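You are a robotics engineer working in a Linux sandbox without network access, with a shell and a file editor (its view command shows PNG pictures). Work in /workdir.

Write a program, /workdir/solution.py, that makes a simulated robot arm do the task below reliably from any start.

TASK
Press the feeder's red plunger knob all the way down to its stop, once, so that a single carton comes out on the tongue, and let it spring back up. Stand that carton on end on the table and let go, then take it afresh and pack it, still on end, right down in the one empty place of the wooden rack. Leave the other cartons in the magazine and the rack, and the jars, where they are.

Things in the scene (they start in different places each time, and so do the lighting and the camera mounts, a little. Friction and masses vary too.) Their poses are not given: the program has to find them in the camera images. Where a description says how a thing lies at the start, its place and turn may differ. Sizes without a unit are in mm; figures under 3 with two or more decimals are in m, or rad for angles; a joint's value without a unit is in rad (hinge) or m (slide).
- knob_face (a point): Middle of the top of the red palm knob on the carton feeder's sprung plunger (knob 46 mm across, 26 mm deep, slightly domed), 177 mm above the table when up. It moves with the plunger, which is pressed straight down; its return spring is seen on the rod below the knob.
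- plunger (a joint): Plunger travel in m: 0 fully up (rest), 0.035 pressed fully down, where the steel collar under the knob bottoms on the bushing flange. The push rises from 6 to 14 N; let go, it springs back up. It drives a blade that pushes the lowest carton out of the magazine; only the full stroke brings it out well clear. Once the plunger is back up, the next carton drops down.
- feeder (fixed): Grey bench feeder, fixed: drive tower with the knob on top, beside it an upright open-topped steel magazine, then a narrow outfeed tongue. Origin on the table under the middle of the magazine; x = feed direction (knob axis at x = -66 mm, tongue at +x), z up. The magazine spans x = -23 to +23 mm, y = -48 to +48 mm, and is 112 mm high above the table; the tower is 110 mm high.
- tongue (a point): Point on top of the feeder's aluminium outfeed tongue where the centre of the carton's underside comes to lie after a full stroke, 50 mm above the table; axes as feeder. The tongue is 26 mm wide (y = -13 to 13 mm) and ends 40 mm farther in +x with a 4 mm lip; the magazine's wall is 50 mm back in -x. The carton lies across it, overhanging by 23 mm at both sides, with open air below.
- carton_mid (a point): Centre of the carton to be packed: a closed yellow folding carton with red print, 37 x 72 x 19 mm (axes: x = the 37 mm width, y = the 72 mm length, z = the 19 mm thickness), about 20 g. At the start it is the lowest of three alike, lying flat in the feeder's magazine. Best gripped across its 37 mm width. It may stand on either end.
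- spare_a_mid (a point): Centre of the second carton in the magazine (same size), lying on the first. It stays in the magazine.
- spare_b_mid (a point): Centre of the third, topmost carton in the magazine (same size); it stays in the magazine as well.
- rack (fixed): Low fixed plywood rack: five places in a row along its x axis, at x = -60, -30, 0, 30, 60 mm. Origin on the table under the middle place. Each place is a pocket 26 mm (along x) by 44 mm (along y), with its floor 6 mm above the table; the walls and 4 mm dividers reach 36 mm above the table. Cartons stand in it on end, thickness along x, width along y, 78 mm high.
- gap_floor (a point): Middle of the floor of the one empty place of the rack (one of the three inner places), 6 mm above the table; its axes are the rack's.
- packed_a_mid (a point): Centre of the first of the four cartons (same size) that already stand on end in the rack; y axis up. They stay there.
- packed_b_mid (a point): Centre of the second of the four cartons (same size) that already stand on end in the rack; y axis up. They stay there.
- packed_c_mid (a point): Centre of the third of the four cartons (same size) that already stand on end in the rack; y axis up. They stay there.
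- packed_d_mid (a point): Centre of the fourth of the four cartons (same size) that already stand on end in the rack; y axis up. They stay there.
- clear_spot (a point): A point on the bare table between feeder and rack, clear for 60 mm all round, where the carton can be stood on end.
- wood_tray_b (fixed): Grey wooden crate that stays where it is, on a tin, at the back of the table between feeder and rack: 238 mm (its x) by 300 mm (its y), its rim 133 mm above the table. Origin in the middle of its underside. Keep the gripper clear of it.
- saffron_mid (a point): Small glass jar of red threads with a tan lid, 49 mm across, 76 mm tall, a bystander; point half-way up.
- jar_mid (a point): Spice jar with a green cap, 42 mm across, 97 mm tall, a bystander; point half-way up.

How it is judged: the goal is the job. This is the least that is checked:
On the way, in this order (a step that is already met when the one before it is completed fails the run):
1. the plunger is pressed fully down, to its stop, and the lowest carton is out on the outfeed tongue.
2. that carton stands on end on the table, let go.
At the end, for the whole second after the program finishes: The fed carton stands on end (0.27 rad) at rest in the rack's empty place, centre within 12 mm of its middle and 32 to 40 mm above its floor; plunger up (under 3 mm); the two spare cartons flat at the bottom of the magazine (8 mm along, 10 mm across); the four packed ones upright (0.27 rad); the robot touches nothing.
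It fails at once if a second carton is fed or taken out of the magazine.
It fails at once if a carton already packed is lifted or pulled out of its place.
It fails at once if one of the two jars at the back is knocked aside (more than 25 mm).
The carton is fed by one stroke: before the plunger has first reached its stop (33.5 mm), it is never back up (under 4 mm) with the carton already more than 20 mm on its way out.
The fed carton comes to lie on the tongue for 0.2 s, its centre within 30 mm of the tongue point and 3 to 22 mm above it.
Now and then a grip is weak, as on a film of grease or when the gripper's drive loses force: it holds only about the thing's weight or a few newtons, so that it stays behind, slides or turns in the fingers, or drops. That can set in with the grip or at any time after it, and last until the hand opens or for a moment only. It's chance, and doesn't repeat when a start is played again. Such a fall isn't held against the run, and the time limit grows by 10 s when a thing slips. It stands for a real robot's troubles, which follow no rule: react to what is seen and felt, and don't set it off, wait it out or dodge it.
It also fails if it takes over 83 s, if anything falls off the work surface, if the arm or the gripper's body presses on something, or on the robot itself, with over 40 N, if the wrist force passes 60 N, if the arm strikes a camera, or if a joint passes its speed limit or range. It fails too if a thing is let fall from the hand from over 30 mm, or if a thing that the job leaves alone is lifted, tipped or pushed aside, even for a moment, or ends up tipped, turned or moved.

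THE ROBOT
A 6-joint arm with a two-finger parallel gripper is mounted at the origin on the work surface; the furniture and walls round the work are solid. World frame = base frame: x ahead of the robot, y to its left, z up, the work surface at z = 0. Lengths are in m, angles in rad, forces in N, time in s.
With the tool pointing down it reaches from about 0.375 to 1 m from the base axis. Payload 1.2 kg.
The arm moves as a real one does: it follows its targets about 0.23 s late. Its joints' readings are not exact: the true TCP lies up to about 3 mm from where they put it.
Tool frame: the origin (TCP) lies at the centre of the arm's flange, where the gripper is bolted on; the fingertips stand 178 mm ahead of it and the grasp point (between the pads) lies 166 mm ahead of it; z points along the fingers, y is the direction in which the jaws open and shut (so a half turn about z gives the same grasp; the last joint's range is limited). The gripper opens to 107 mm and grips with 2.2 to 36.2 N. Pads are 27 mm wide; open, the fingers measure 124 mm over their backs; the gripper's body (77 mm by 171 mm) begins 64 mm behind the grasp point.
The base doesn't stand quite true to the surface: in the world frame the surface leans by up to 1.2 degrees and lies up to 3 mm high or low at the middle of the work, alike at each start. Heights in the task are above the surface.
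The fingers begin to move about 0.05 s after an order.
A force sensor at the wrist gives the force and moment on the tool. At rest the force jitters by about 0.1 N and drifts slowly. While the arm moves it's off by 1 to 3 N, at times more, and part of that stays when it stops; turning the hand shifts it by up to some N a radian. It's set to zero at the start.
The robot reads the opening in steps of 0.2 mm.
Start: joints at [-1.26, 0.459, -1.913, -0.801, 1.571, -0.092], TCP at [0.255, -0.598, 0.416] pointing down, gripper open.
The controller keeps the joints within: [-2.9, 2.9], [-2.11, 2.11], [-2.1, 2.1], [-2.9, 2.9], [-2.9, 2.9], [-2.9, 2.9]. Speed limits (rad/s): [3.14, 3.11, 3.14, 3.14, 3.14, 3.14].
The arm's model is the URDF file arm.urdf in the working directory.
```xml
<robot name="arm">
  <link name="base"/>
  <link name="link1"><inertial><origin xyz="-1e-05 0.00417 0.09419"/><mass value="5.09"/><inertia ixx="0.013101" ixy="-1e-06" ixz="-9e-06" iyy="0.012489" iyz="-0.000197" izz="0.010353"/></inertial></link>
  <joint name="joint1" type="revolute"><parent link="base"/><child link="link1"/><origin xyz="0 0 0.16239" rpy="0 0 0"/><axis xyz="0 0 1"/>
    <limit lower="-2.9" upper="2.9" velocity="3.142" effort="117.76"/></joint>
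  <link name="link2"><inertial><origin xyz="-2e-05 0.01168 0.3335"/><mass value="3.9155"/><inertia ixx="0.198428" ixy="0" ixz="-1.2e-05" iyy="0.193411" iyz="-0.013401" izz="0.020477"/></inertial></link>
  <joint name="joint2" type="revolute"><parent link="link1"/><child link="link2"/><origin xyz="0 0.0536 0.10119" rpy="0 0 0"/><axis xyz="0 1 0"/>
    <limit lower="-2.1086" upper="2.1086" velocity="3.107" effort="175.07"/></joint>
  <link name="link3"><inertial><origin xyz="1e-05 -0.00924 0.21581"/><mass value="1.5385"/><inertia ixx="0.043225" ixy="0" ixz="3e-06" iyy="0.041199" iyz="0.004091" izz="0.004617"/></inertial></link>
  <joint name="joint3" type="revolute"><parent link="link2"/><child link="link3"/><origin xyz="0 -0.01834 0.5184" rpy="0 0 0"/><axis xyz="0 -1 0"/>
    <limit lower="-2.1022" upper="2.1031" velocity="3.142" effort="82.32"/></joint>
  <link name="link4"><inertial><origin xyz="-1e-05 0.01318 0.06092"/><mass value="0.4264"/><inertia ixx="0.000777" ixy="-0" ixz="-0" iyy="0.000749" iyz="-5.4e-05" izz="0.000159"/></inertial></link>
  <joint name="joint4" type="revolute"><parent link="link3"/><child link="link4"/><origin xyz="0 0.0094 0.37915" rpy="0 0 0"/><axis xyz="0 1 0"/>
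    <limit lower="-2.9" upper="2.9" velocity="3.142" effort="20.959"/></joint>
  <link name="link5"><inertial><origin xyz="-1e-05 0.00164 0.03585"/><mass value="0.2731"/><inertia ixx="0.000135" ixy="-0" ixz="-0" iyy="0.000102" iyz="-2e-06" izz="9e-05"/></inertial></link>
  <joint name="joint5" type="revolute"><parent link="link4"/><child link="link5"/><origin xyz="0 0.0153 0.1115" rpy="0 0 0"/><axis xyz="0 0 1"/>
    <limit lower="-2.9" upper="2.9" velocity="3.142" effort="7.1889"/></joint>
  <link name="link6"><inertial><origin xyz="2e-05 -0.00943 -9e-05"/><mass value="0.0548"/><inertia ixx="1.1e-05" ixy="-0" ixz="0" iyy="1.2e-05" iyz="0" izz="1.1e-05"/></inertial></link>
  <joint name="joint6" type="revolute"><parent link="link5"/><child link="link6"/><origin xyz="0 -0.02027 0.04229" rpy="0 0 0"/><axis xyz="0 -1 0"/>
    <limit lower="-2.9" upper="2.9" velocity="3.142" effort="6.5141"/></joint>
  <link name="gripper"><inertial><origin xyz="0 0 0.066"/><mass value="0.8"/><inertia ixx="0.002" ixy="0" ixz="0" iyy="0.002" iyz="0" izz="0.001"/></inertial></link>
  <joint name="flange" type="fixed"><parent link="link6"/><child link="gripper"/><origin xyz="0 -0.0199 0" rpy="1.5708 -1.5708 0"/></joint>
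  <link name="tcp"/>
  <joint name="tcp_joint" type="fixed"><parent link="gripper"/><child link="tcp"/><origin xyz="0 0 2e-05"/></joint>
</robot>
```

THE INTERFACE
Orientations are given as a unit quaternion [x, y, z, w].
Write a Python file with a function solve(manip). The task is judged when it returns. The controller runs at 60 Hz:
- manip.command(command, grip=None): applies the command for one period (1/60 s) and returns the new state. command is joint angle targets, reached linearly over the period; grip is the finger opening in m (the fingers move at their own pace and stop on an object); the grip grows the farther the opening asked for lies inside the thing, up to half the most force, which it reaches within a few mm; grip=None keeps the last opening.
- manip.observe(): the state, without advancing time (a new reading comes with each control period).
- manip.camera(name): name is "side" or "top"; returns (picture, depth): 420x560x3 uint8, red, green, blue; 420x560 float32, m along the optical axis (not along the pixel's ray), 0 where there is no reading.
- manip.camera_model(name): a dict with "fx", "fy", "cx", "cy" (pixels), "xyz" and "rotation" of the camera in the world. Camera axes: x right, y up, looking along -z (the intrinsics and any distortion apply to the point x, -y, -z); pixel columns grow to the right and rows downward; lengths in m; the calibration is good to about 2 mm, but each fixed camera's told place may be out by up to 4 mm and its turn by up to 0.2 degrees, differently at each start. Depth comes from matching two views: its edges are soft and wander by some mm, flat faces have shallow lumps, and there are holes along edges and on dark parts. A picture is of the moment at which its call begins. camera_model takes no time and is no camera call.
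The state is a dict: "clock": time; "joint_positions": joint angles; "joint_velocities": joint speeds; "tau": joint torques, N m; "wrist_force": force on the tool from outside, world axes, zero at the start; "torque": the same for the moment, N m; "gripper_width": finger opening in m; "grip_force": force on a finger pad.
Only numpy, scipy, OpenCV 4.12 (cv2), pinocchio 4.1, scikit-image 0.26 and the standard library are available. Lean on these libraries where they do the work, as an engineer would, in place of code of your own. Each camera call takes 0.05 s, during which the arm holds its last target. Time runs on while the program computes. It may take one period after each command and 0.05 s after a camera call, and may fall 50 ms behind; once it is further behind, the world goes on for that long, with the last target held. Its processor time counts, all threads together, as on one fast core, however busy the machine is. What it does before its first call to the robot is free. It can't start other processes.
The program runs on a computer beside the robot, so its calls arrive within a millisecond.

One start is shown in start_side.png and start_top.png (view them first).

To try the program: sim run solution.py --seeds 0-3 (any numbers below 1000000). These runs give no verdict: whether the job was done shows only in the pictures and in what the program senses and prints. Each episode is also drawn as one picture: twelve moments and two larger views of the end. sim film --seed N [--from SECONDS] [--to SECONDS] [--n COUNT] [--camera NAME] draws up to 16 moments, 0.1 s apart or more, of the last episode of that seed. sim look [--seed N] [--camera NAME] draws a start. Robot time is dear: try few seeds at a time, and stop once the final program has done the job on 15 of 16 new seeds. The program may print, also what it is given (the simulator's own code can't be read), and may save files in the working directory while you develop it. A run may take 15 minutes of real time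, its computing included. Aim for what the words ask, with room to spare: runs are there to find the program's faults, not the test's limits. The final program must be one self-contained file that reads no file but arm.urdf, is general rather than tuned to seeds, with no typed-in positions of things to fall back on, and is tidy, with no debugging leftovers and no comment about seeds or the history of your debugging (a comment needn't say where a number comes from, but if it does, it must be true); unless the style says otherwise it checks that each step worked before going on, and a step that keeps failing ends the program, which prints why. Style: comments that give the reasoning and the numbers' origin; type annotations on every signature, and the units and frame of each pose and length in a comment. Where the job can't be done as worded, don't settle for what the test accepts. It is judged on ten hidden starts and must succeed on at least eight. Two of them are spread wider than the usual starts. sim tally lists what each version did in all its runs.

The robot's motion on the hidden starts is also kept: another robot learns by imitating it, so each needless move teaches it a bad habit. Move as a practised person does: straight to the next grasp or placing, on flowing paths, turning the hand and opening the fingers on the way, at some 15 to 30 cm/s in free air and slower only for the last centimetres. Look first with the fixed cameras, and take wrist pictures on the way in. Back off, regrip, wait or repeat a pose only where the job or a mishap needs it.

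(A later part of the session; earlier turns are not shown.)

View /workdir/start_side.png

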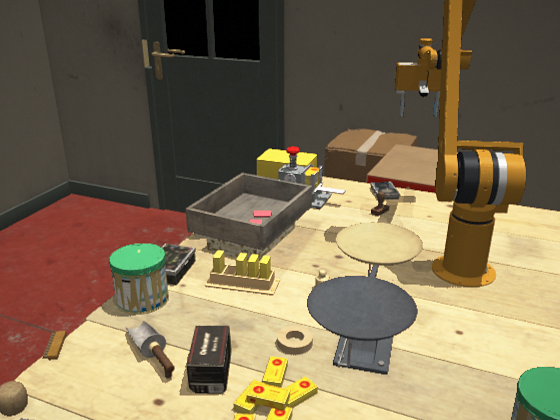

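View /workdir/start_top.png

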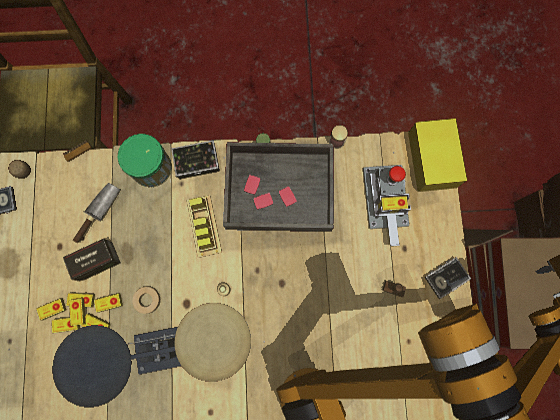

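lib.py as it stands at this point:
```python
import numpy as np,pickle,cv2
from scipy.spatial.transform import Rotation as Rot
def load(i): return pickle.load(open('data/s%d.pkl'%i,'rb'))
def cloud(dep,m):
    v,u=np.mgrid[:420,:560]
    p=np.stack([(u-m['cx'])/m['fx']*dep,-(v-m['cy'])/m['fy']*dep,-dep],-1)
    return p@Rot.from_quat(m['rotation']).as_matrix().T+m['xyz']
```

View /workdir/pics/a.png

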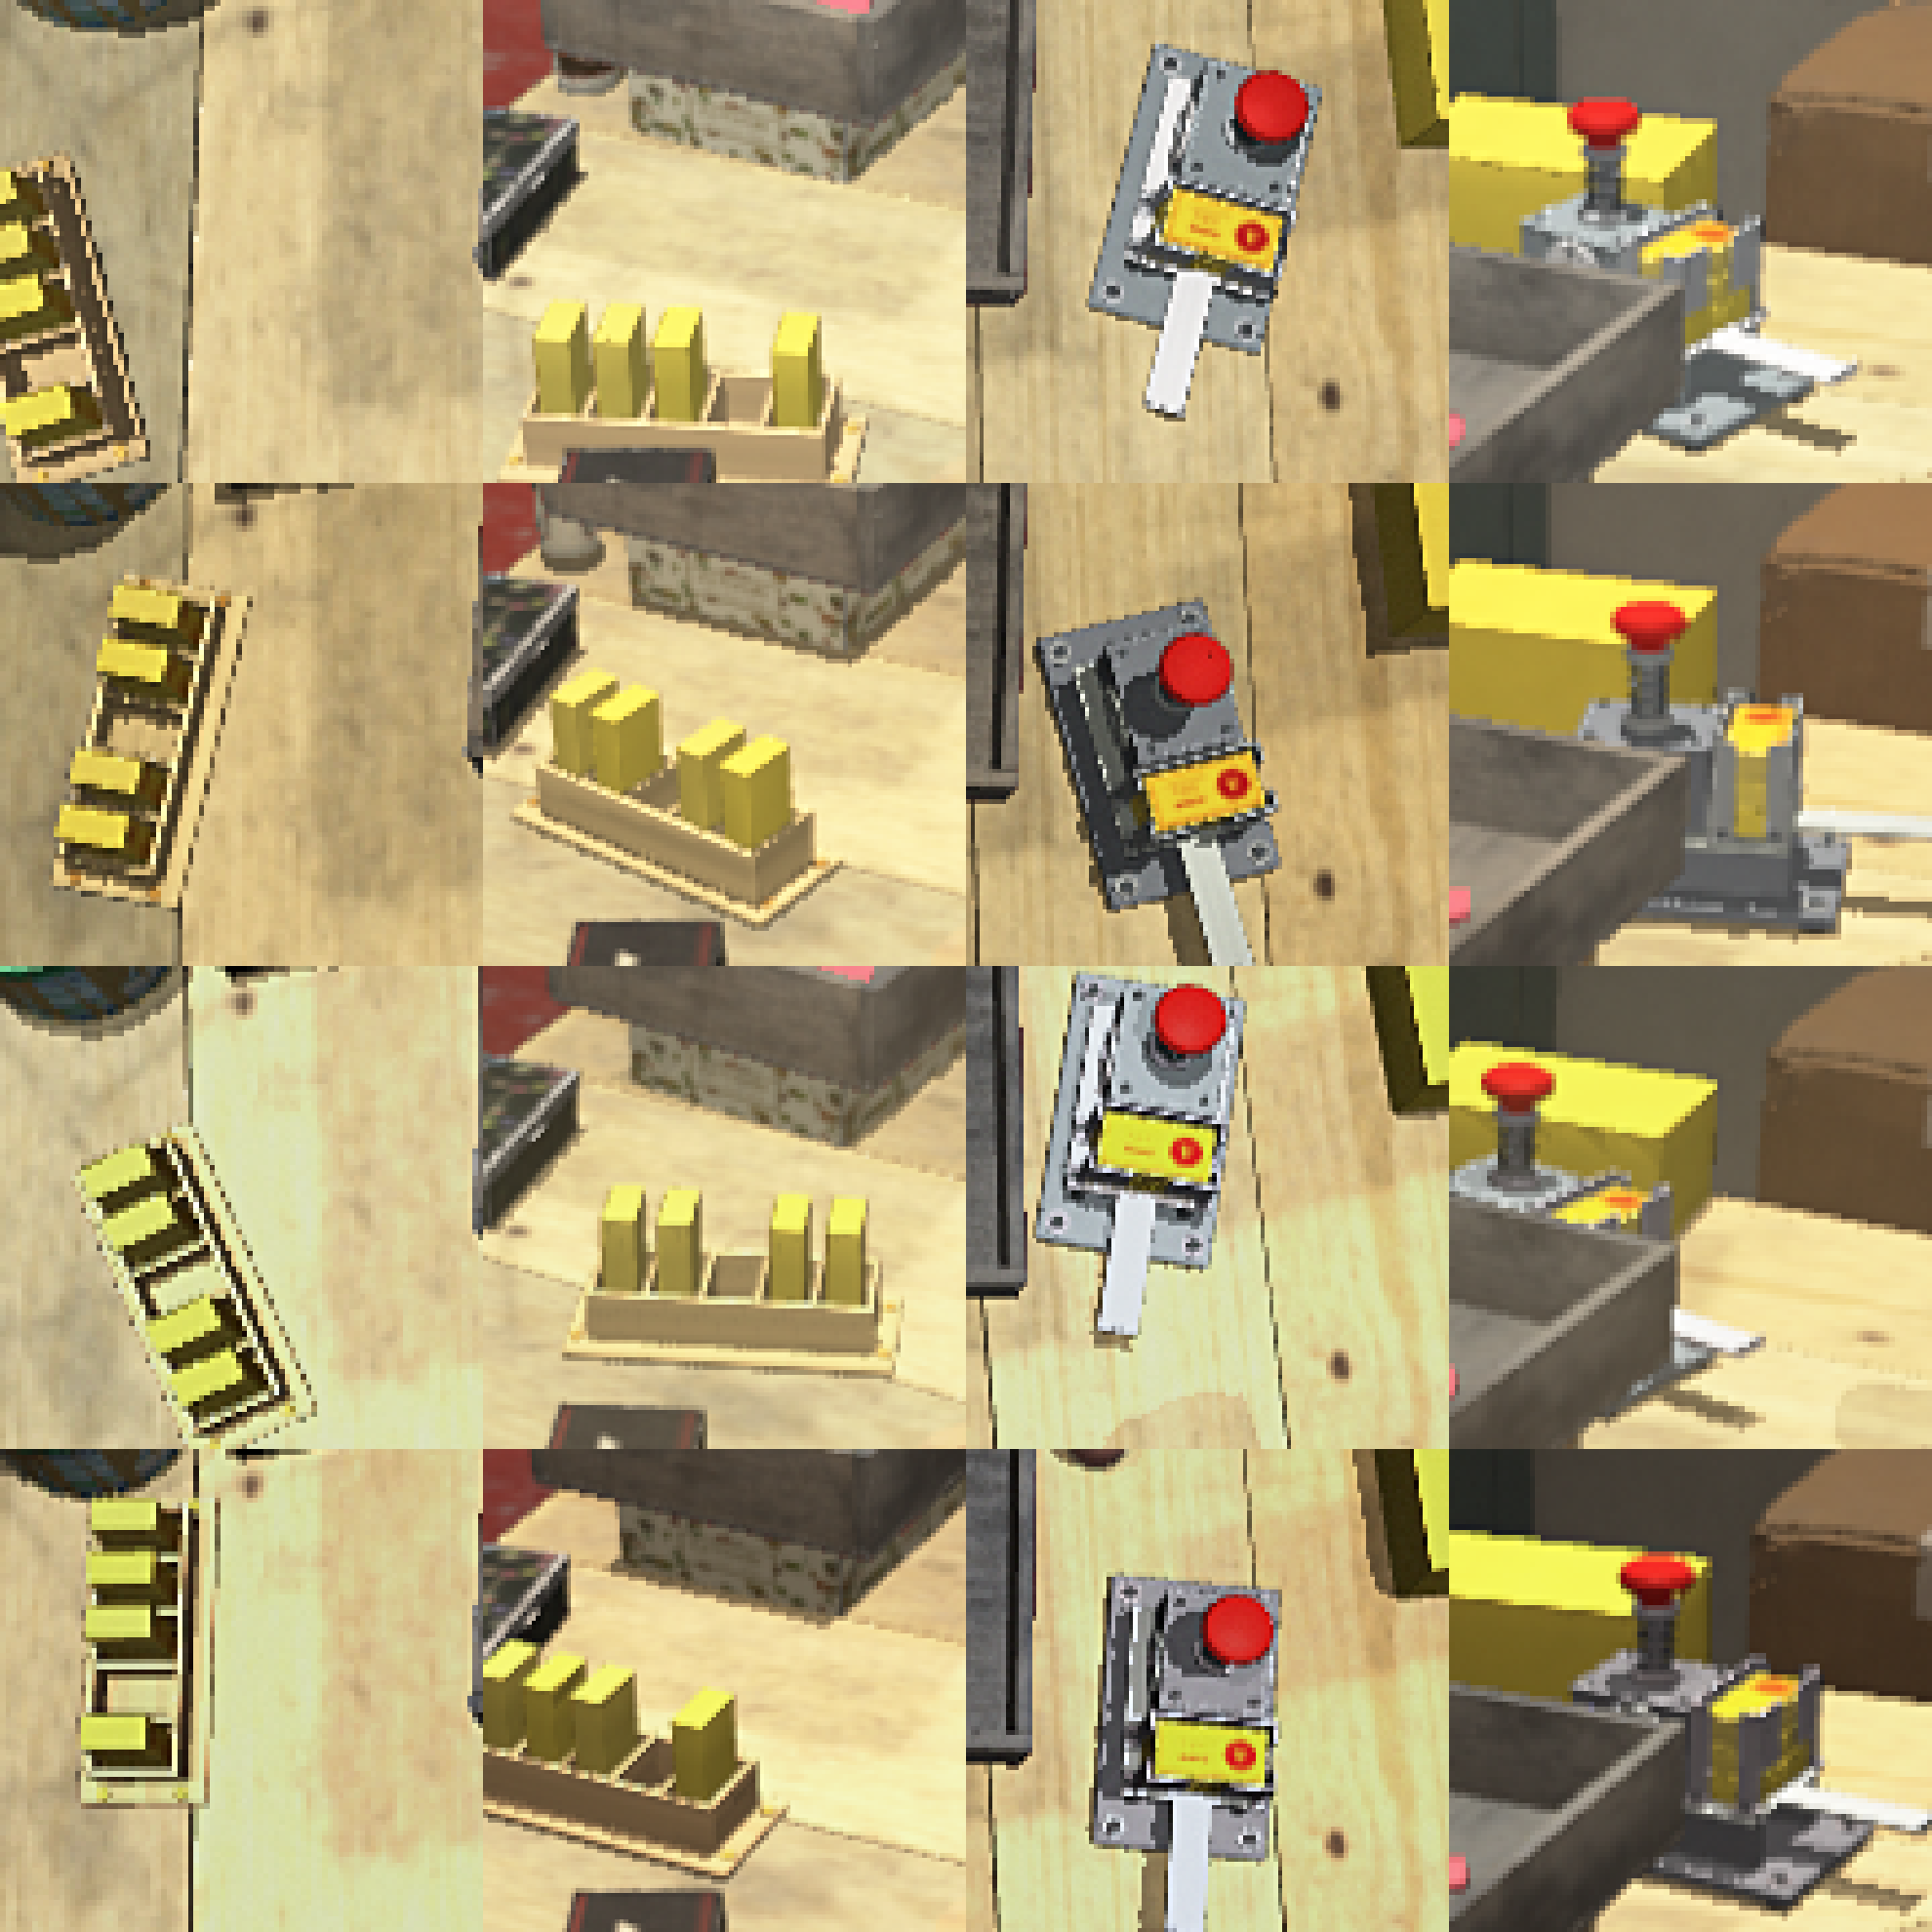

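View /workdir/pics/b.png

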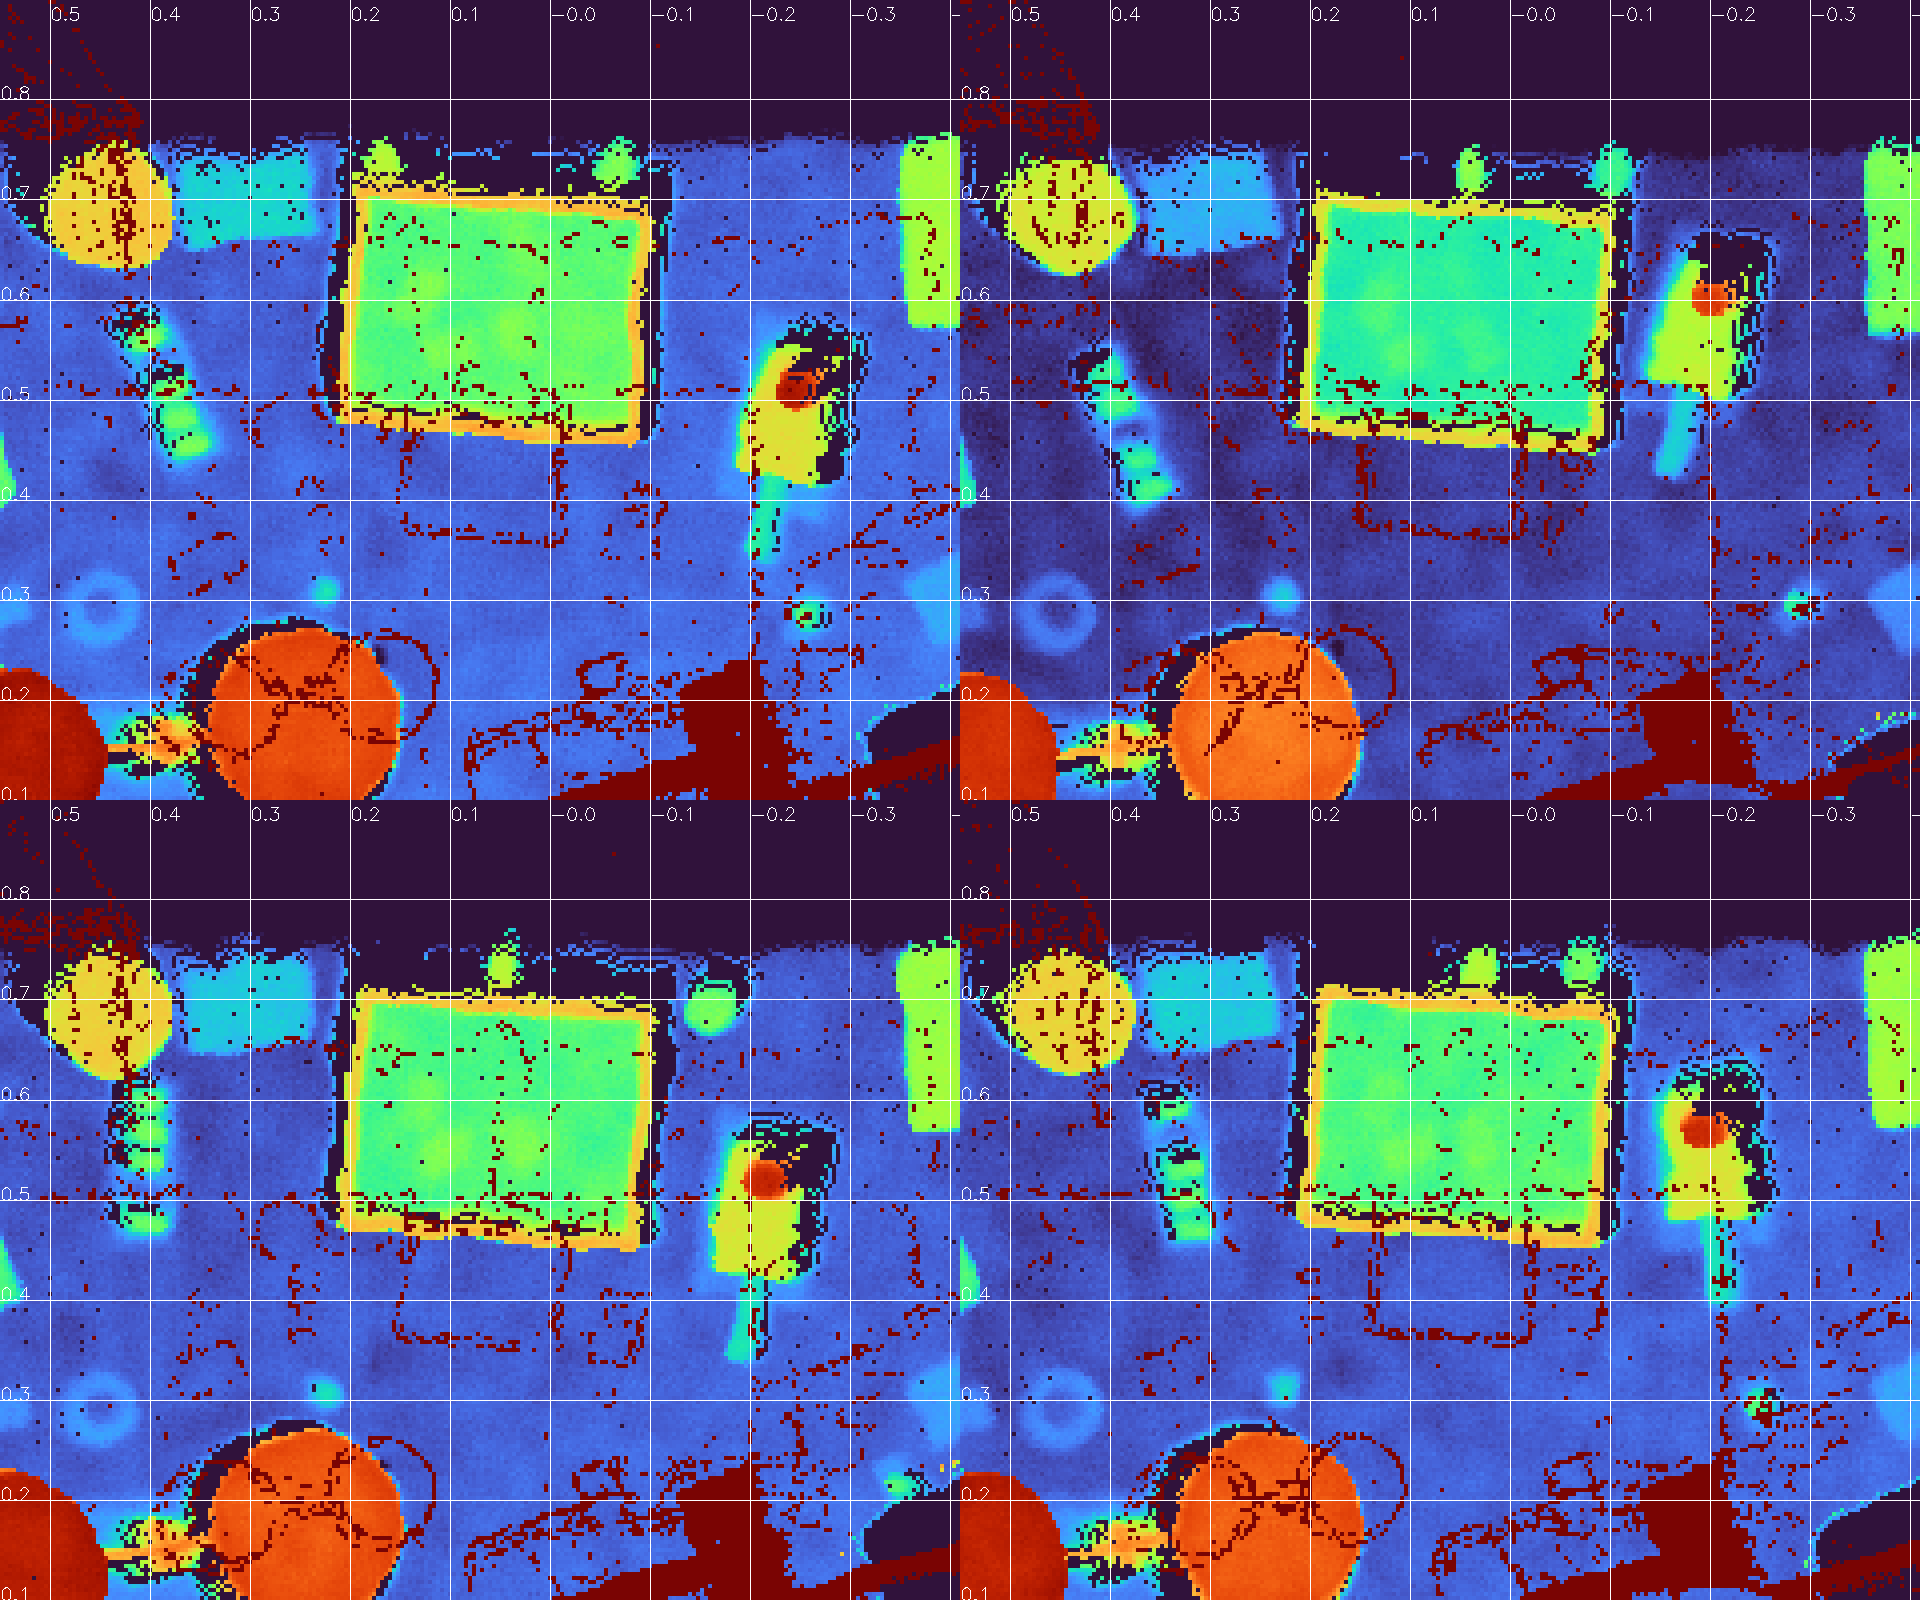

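```bash
cd /workdir; cat > kin.py <<'E'
import numpy as np, pinocchio as pin
from scipy.spatial.transform import Rotation as Rot
M=pin.buildModelFromUrdf('arm.urdf');D=M.createData();F=M.getFrameId('tcp')
def fk(q):
    pin.framesForwardKinematics(M,D,np.array(q,float));T=D.oMf[F];return T.translation+.166*T.rotation[:,2],T.rotation.copy()
def ik(p,R,s=-1):
    z=R[:,2];W=p-z*(.166+.04019)
    q1=np.arctan2(W[1],W[0])-np.arcsin(.05996/np.hypot(*W[:2]))
    e=np.array([np.cos(q1),np.sin(q1),0]);n=np.array([-e[1],e[0],0])
    q5=s*np.arccos(-z@n)
    x4=s*(z-(z@n)*n);x4/=np.linalg.norm(x4);z4=np.cross(x4,n)
    J=W-.15379*z4;r=J@e;h=J[2]-.26358
    c=(r*r+h*h-.5184**2-.37915**2)/(2*.5184*.37915);b=np.arccos(c)
    q2=np.arctan2(r,h)-np.arctan2(.37915*np.sin(b),.5184+.37915*c)
    q4=(np.arctan2(z4@e,z4[2])-q2-b+np.pi)%(2*np.pi)-np.pi
    q=np.array([q1,q2,-b,q4,q5,0]);R0=fk(q)[1];A=R0.T@R
    q[5]=np.arctan2(A[1,0],A[0,0]);return q
def frame(z,y):
    z=np.array(z,float);z/=np.linalg.norm(z);y=np.array(y,float);y-=z*(y@z);y/=np.linalg.norm(y);return np.c_[np.cross(y,z),y,z]
if __name__=='__main__':
    np.set_printoptions(precision=3,suppress=True)
    q0=[-1.26, 0.459, -1.913, -0.801, 1.571, -0.092];p,R=fk(q0);print(p,R,ik(p,R,1))
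    for p,R in(([.56,-.23,.25],frame([0,0,-1],[1,0,0])),([.4,0,.2],frame([0,0,-1],[0,1,0])),([.35,-.08,.06],frame([.3,-.8,-.5],[.8,.3,0]))):
        q=ik(np.array(p),R);print(q,fk(q)[0],abs(fk(q)[1]-R).max())
E
python kin.py
cat > probe.py <<'E'
exec(open('kin.py').read().split("if __name__")[0])
import pickle
def solve(m):
    log=[];shots=[];q=m.observe()['joint_positions'].copy()
    def go(t,T,g=None):
        nonlocal q
        t=t.copy();t[5]=(t[5]+np.pi/2)%np.pi-np.pi/2
        n=int(T*60)
        for i in range(1,n+40):
            u=min(1,i/n);s=u**3*(10-15*u+6*u*u);c=q+(t-q)*s;log.append((c,m.command(c,g)))
        q=t
        shots.append(dict(q=q,s=m.observe(),**{k:[m.camera(k) for _ in range(3)] for k in('top','side')},**{k+'_m':m.camera_model(k) for k in('top','side')}))
        print(q.round(2),m.observe()['wrist_force'].round(2),(m.observe()['joint_positions']-q).round(4))
    go(ik(np.array([.54,-.23,.25]),frame([0,0,-1],[1,0,0])),3.2,0.)
    go(ik(np.array([.36,-.05,.15]),frame([0,0,-1],[1,0,0])),1.8,.06)
    go(ik(np.array([.35,-.08,.13]),frame([.3,-.8,-.5],[.8,.3,0])),1.8,.06)
    go(ik(np.array([.42,.2,.25]),frame([0,0,-1],[1,.4,0])),2,.107)
    go(ik(np.array([.5,.38,.2]),frame([0,0,-1],[0,1,0])),1.8,.06)
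    pickle.dump((log,shots),open('data/probe.pkl','wb'))
E
sim run probe.py --seeds 2; ls pics
```

```text
[ 0.255 -0.598  0.25 ] [[ 0.392 -0.92   0.   ]
 [-0.92  -0.392  0.   ]
 [-0.    -0.    -1.   ]] [-1.26   0.459 -1.913 -0.801  1.571 -0.092]
[-0.489  0.887 -1.047  2.778 -1.571  1.082] [ 0.56 -0.23  0.25] 3.6732051033238163e-06
[-0.15   0.609 -1.803  2.3   -1.571 -0.15 ] [ 0.4 -0.   0.2] 3.6732051037901833e-06
[ 0.092  0.854 -2.172  1.262 -0.587  1.074] [ 0.35 -0.08  0.06] 3.4393311579283825e-06
seed 2: ran (16.76 s, 0.11 s of it while the program computed)
  peaks (forces smoothed over 0.04 s; joint_speed as a share of its limit): {'wrist_N': 5.02, 'joint_speed': 0.65}
  printed:
    [-0.5   0.85 -1.13  2.74 -1.57  1.07] [-2.08  1.5   0.13] [-0. -0. -0. -0. -0.  0.]
    [-0.3   0.64 -1.94  2.13 -1.57  1.27] [-1.96  1.47 -0.02] [ 0.  0.  0.  0. -0.  0.]
    [ 0.09  0.69 -2.17  1.42 -0.59  1.07] [-2.44  1.12 -1.34] [-0.      0.      0.0734 -0.      0.      0.    ]
    [ 0.32  0.64 -1.56  2.51 -1.57  1.51] [-2.47  0.99 -0.17] [-0.      0.     -0.0001  0.      0.      0.    ]
    [ 0.55  0.98 -0.99  2.74 -1.57  0.55] [-2.51 -0.28 -0.14] [-0.     -0.     -0.      0.     -0.0001 -0.    ]
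seed 2 drawn, picture: /workdir/pics/film_9_2.png
1 run
a.png
b.png
film_9_2.png
s.png
t.png
```

View /workdir/pics/film_9_2.png

```bash
cd /workdir; cat > v4.py <<'E'
from lib import *
from kin import *
log,shots=pickle.load(open('data/probe.pkl','rb'))
cv2.imwrite('pics/a.png',np.vstack([np.hstack([cv2.resize(s[n][0][0][60:380,60:520],None,fx=1.6,fy=1.6,interpolation=2) for n in('top','side')]) for s in shots[:4]])[...,::-1])
C=np.array([l[0] for l in log]);Q=np.array([l[1]['joint_positions'] for l in log]);Fz=np.array([l[1]['wrist_force'] for l in log])
np.set_printoptions(precision=3,suppress=True,linewidth=150)
n=230
from scipy.optimize import least_squares
from scipy.signal import lfilter
for j in (0,3,4):
  def mod(x,order):
    t=np.arange(n);y=np.interp(t-x[0]*60,t,C[:n,j]-C[0,j]);a=np.exp(-1/60/x[1])
    for _ in range(order): y=lfilter([1-a],[1,-a],y)
    return y-(Q[:n,j]-Q[0,j])
  for o in(1,2):
    r=least_squares(mod,[.1,.05],args=(o,));print(j,o,r.x,abs(r.fun).max())
print([round(l[1]['gripper_width'],4) for l in log[:80:4]], log[200][1])
print(Fz[::15])
E
python v4.py; python -c "import matplotlib"
```

View /workdir/pics/a.png

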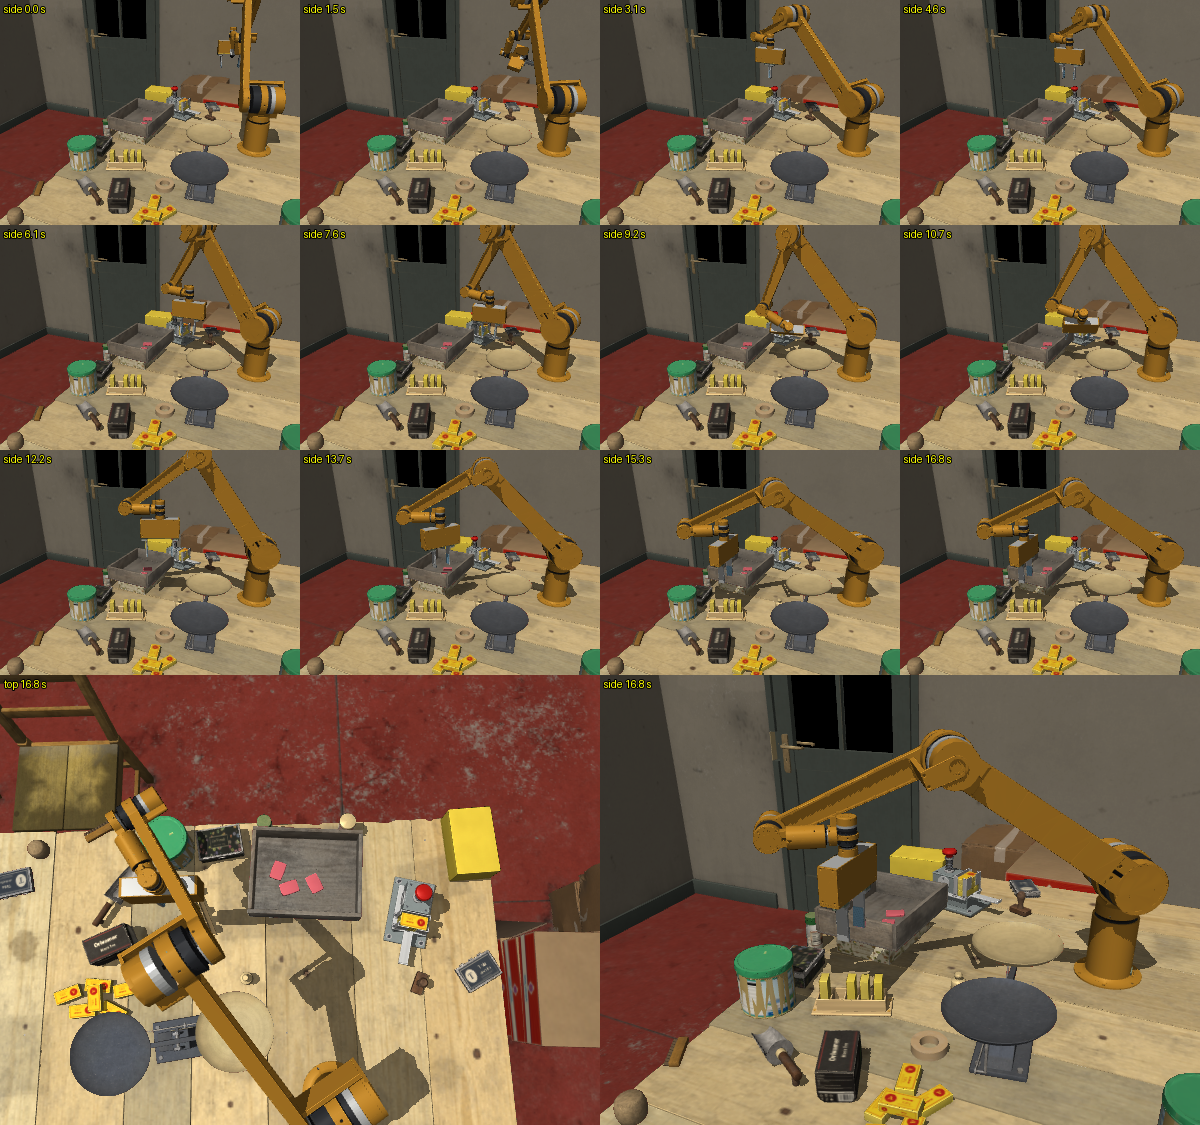

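```text
0 1 [0.112 0.119] 0.00036551051961319914
0 2 [0.071 0.084] 0.00044730393499784133
3 1 [0.095 0.137] 0.0008162581404396185
3 2 [0.046 0.097] 0.0005765392221017259
4 1 [0.096 0.136] 0.0009306545863346297
4 2 [0.048 0.096] 0.0002852593124570122
[0.1068, 0.1044, 0.0938, 0.0806, 0.0669, 0.0528, 0.0389, 0.0248, 0.0109, 0.0026, 0.0007, 0.0005, 0.0005, 0.0005, 0.0005, 0.0005, 0.0005, 0.0005, 0.0005, 0.0005] {'clock': 3.35, 'joint_positions': array([-0.506,  0.849, -1.129,  2.729, -1.565,  1.064]), 'joint_velocities': array([ 0.01 ,  0.006,  0.011,  0.058, -0.051,  0.018]), 'tau': array([  1.014, -25.517,   7.044,   2.106,  -0.076,   0.084]), 'wrist_force': array([-1.768,  1.259,  0.294]), 'torque': array([ 0.029, -0.007,  0.023]), 'grip_force': 0.0, 'gripper_width': 0.000528}
[[ 0.06   0.088 -0.047]
 [ 0.107 -0.338  0.067]
 [-0.063 -0.539 -0.146]
 [ 0.251 -0.954 -0.515]
 [ 0.387 -0.304 -0.145]
 [-1.311 -0.669 -1.433]
 [ 0.422  1.095 -3.036]
 [-0.419 -0.297 -2.486]
 [-2.997  2.417 -1.968]
 [-0.402  1.144 -1.928]
 [-1.857  1.379 -0.072]
 [-2.173  3.335 -1.776]
 [-1.911  1.557 -0.108]
 [-2.246  1.463 -0.073]
 [-1.796  1.656  0.1  ]
 [-2.218  1.472  0.084]
 [-2.144  1.534  0.191]
 [-1.617  1.56   0.122]
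 [-1.324  2.042  0.118]
 [-1.916  1.345 -0.534]
 [-1.628  1.958 -1.172]
 [-2.917  2.535  0.089]
 [-2.159  1.777 -0.588]
 [-2.47   1.71   0.265]
 [-1.954  1.399 -0.004]
 [-1.989  1.53  -0.044]
 [-1.798  1.467  0.101]
 [-2.347  1.762  0.36 ]
 [-1.885  1.064  0.672]
 [-3.283  1.426 -0.321]
 [-2.374  1.673  0.026]
 [-2.738  1.31  -1.089]
 [-2.568  1.059 -1.92 ]
 [-2.349  1.236 -1.102]
 [-2.369  1.267 -1.168]
 [-2.424  1.27  -1.34 ]
 [-2.445  0.826 -1.433]
 [-2.064  0.765 -1.062]
 [-4.506  0.518 -0.817]
 [-2.135  1.159 -2.168]
 [-2.554  1.229  0.456]
 [-3.074  1.925 -0.109]
 [-1.697  1.57   0.585]
 [-2.353  1.501 -0.247]
 [-2.481  1.288  0.224]
 [-2.359  1.4   -0.312]
 [-2.404  1.114  0.   ]
 [-2.475  0.739  0.148]
 [-2.717  0.394 -0.247]
 [-2.28   0.564  0.648]
 [-2.806 -0.319  0.06 ]
 [-2.728  0.412  0.738]
 [-2.866 -0.1   -0.378]
 [-2.542 -0.338 -0.034]
 [-2.053 -0.343 -0.015]
 [-2.413 -0.44   0.038]]
Traceback (most recent call last):
  File "<string>", line 1, in <module>
    import matplotlib
ModuleNotFoundError: No module named 'matplotlib'
```

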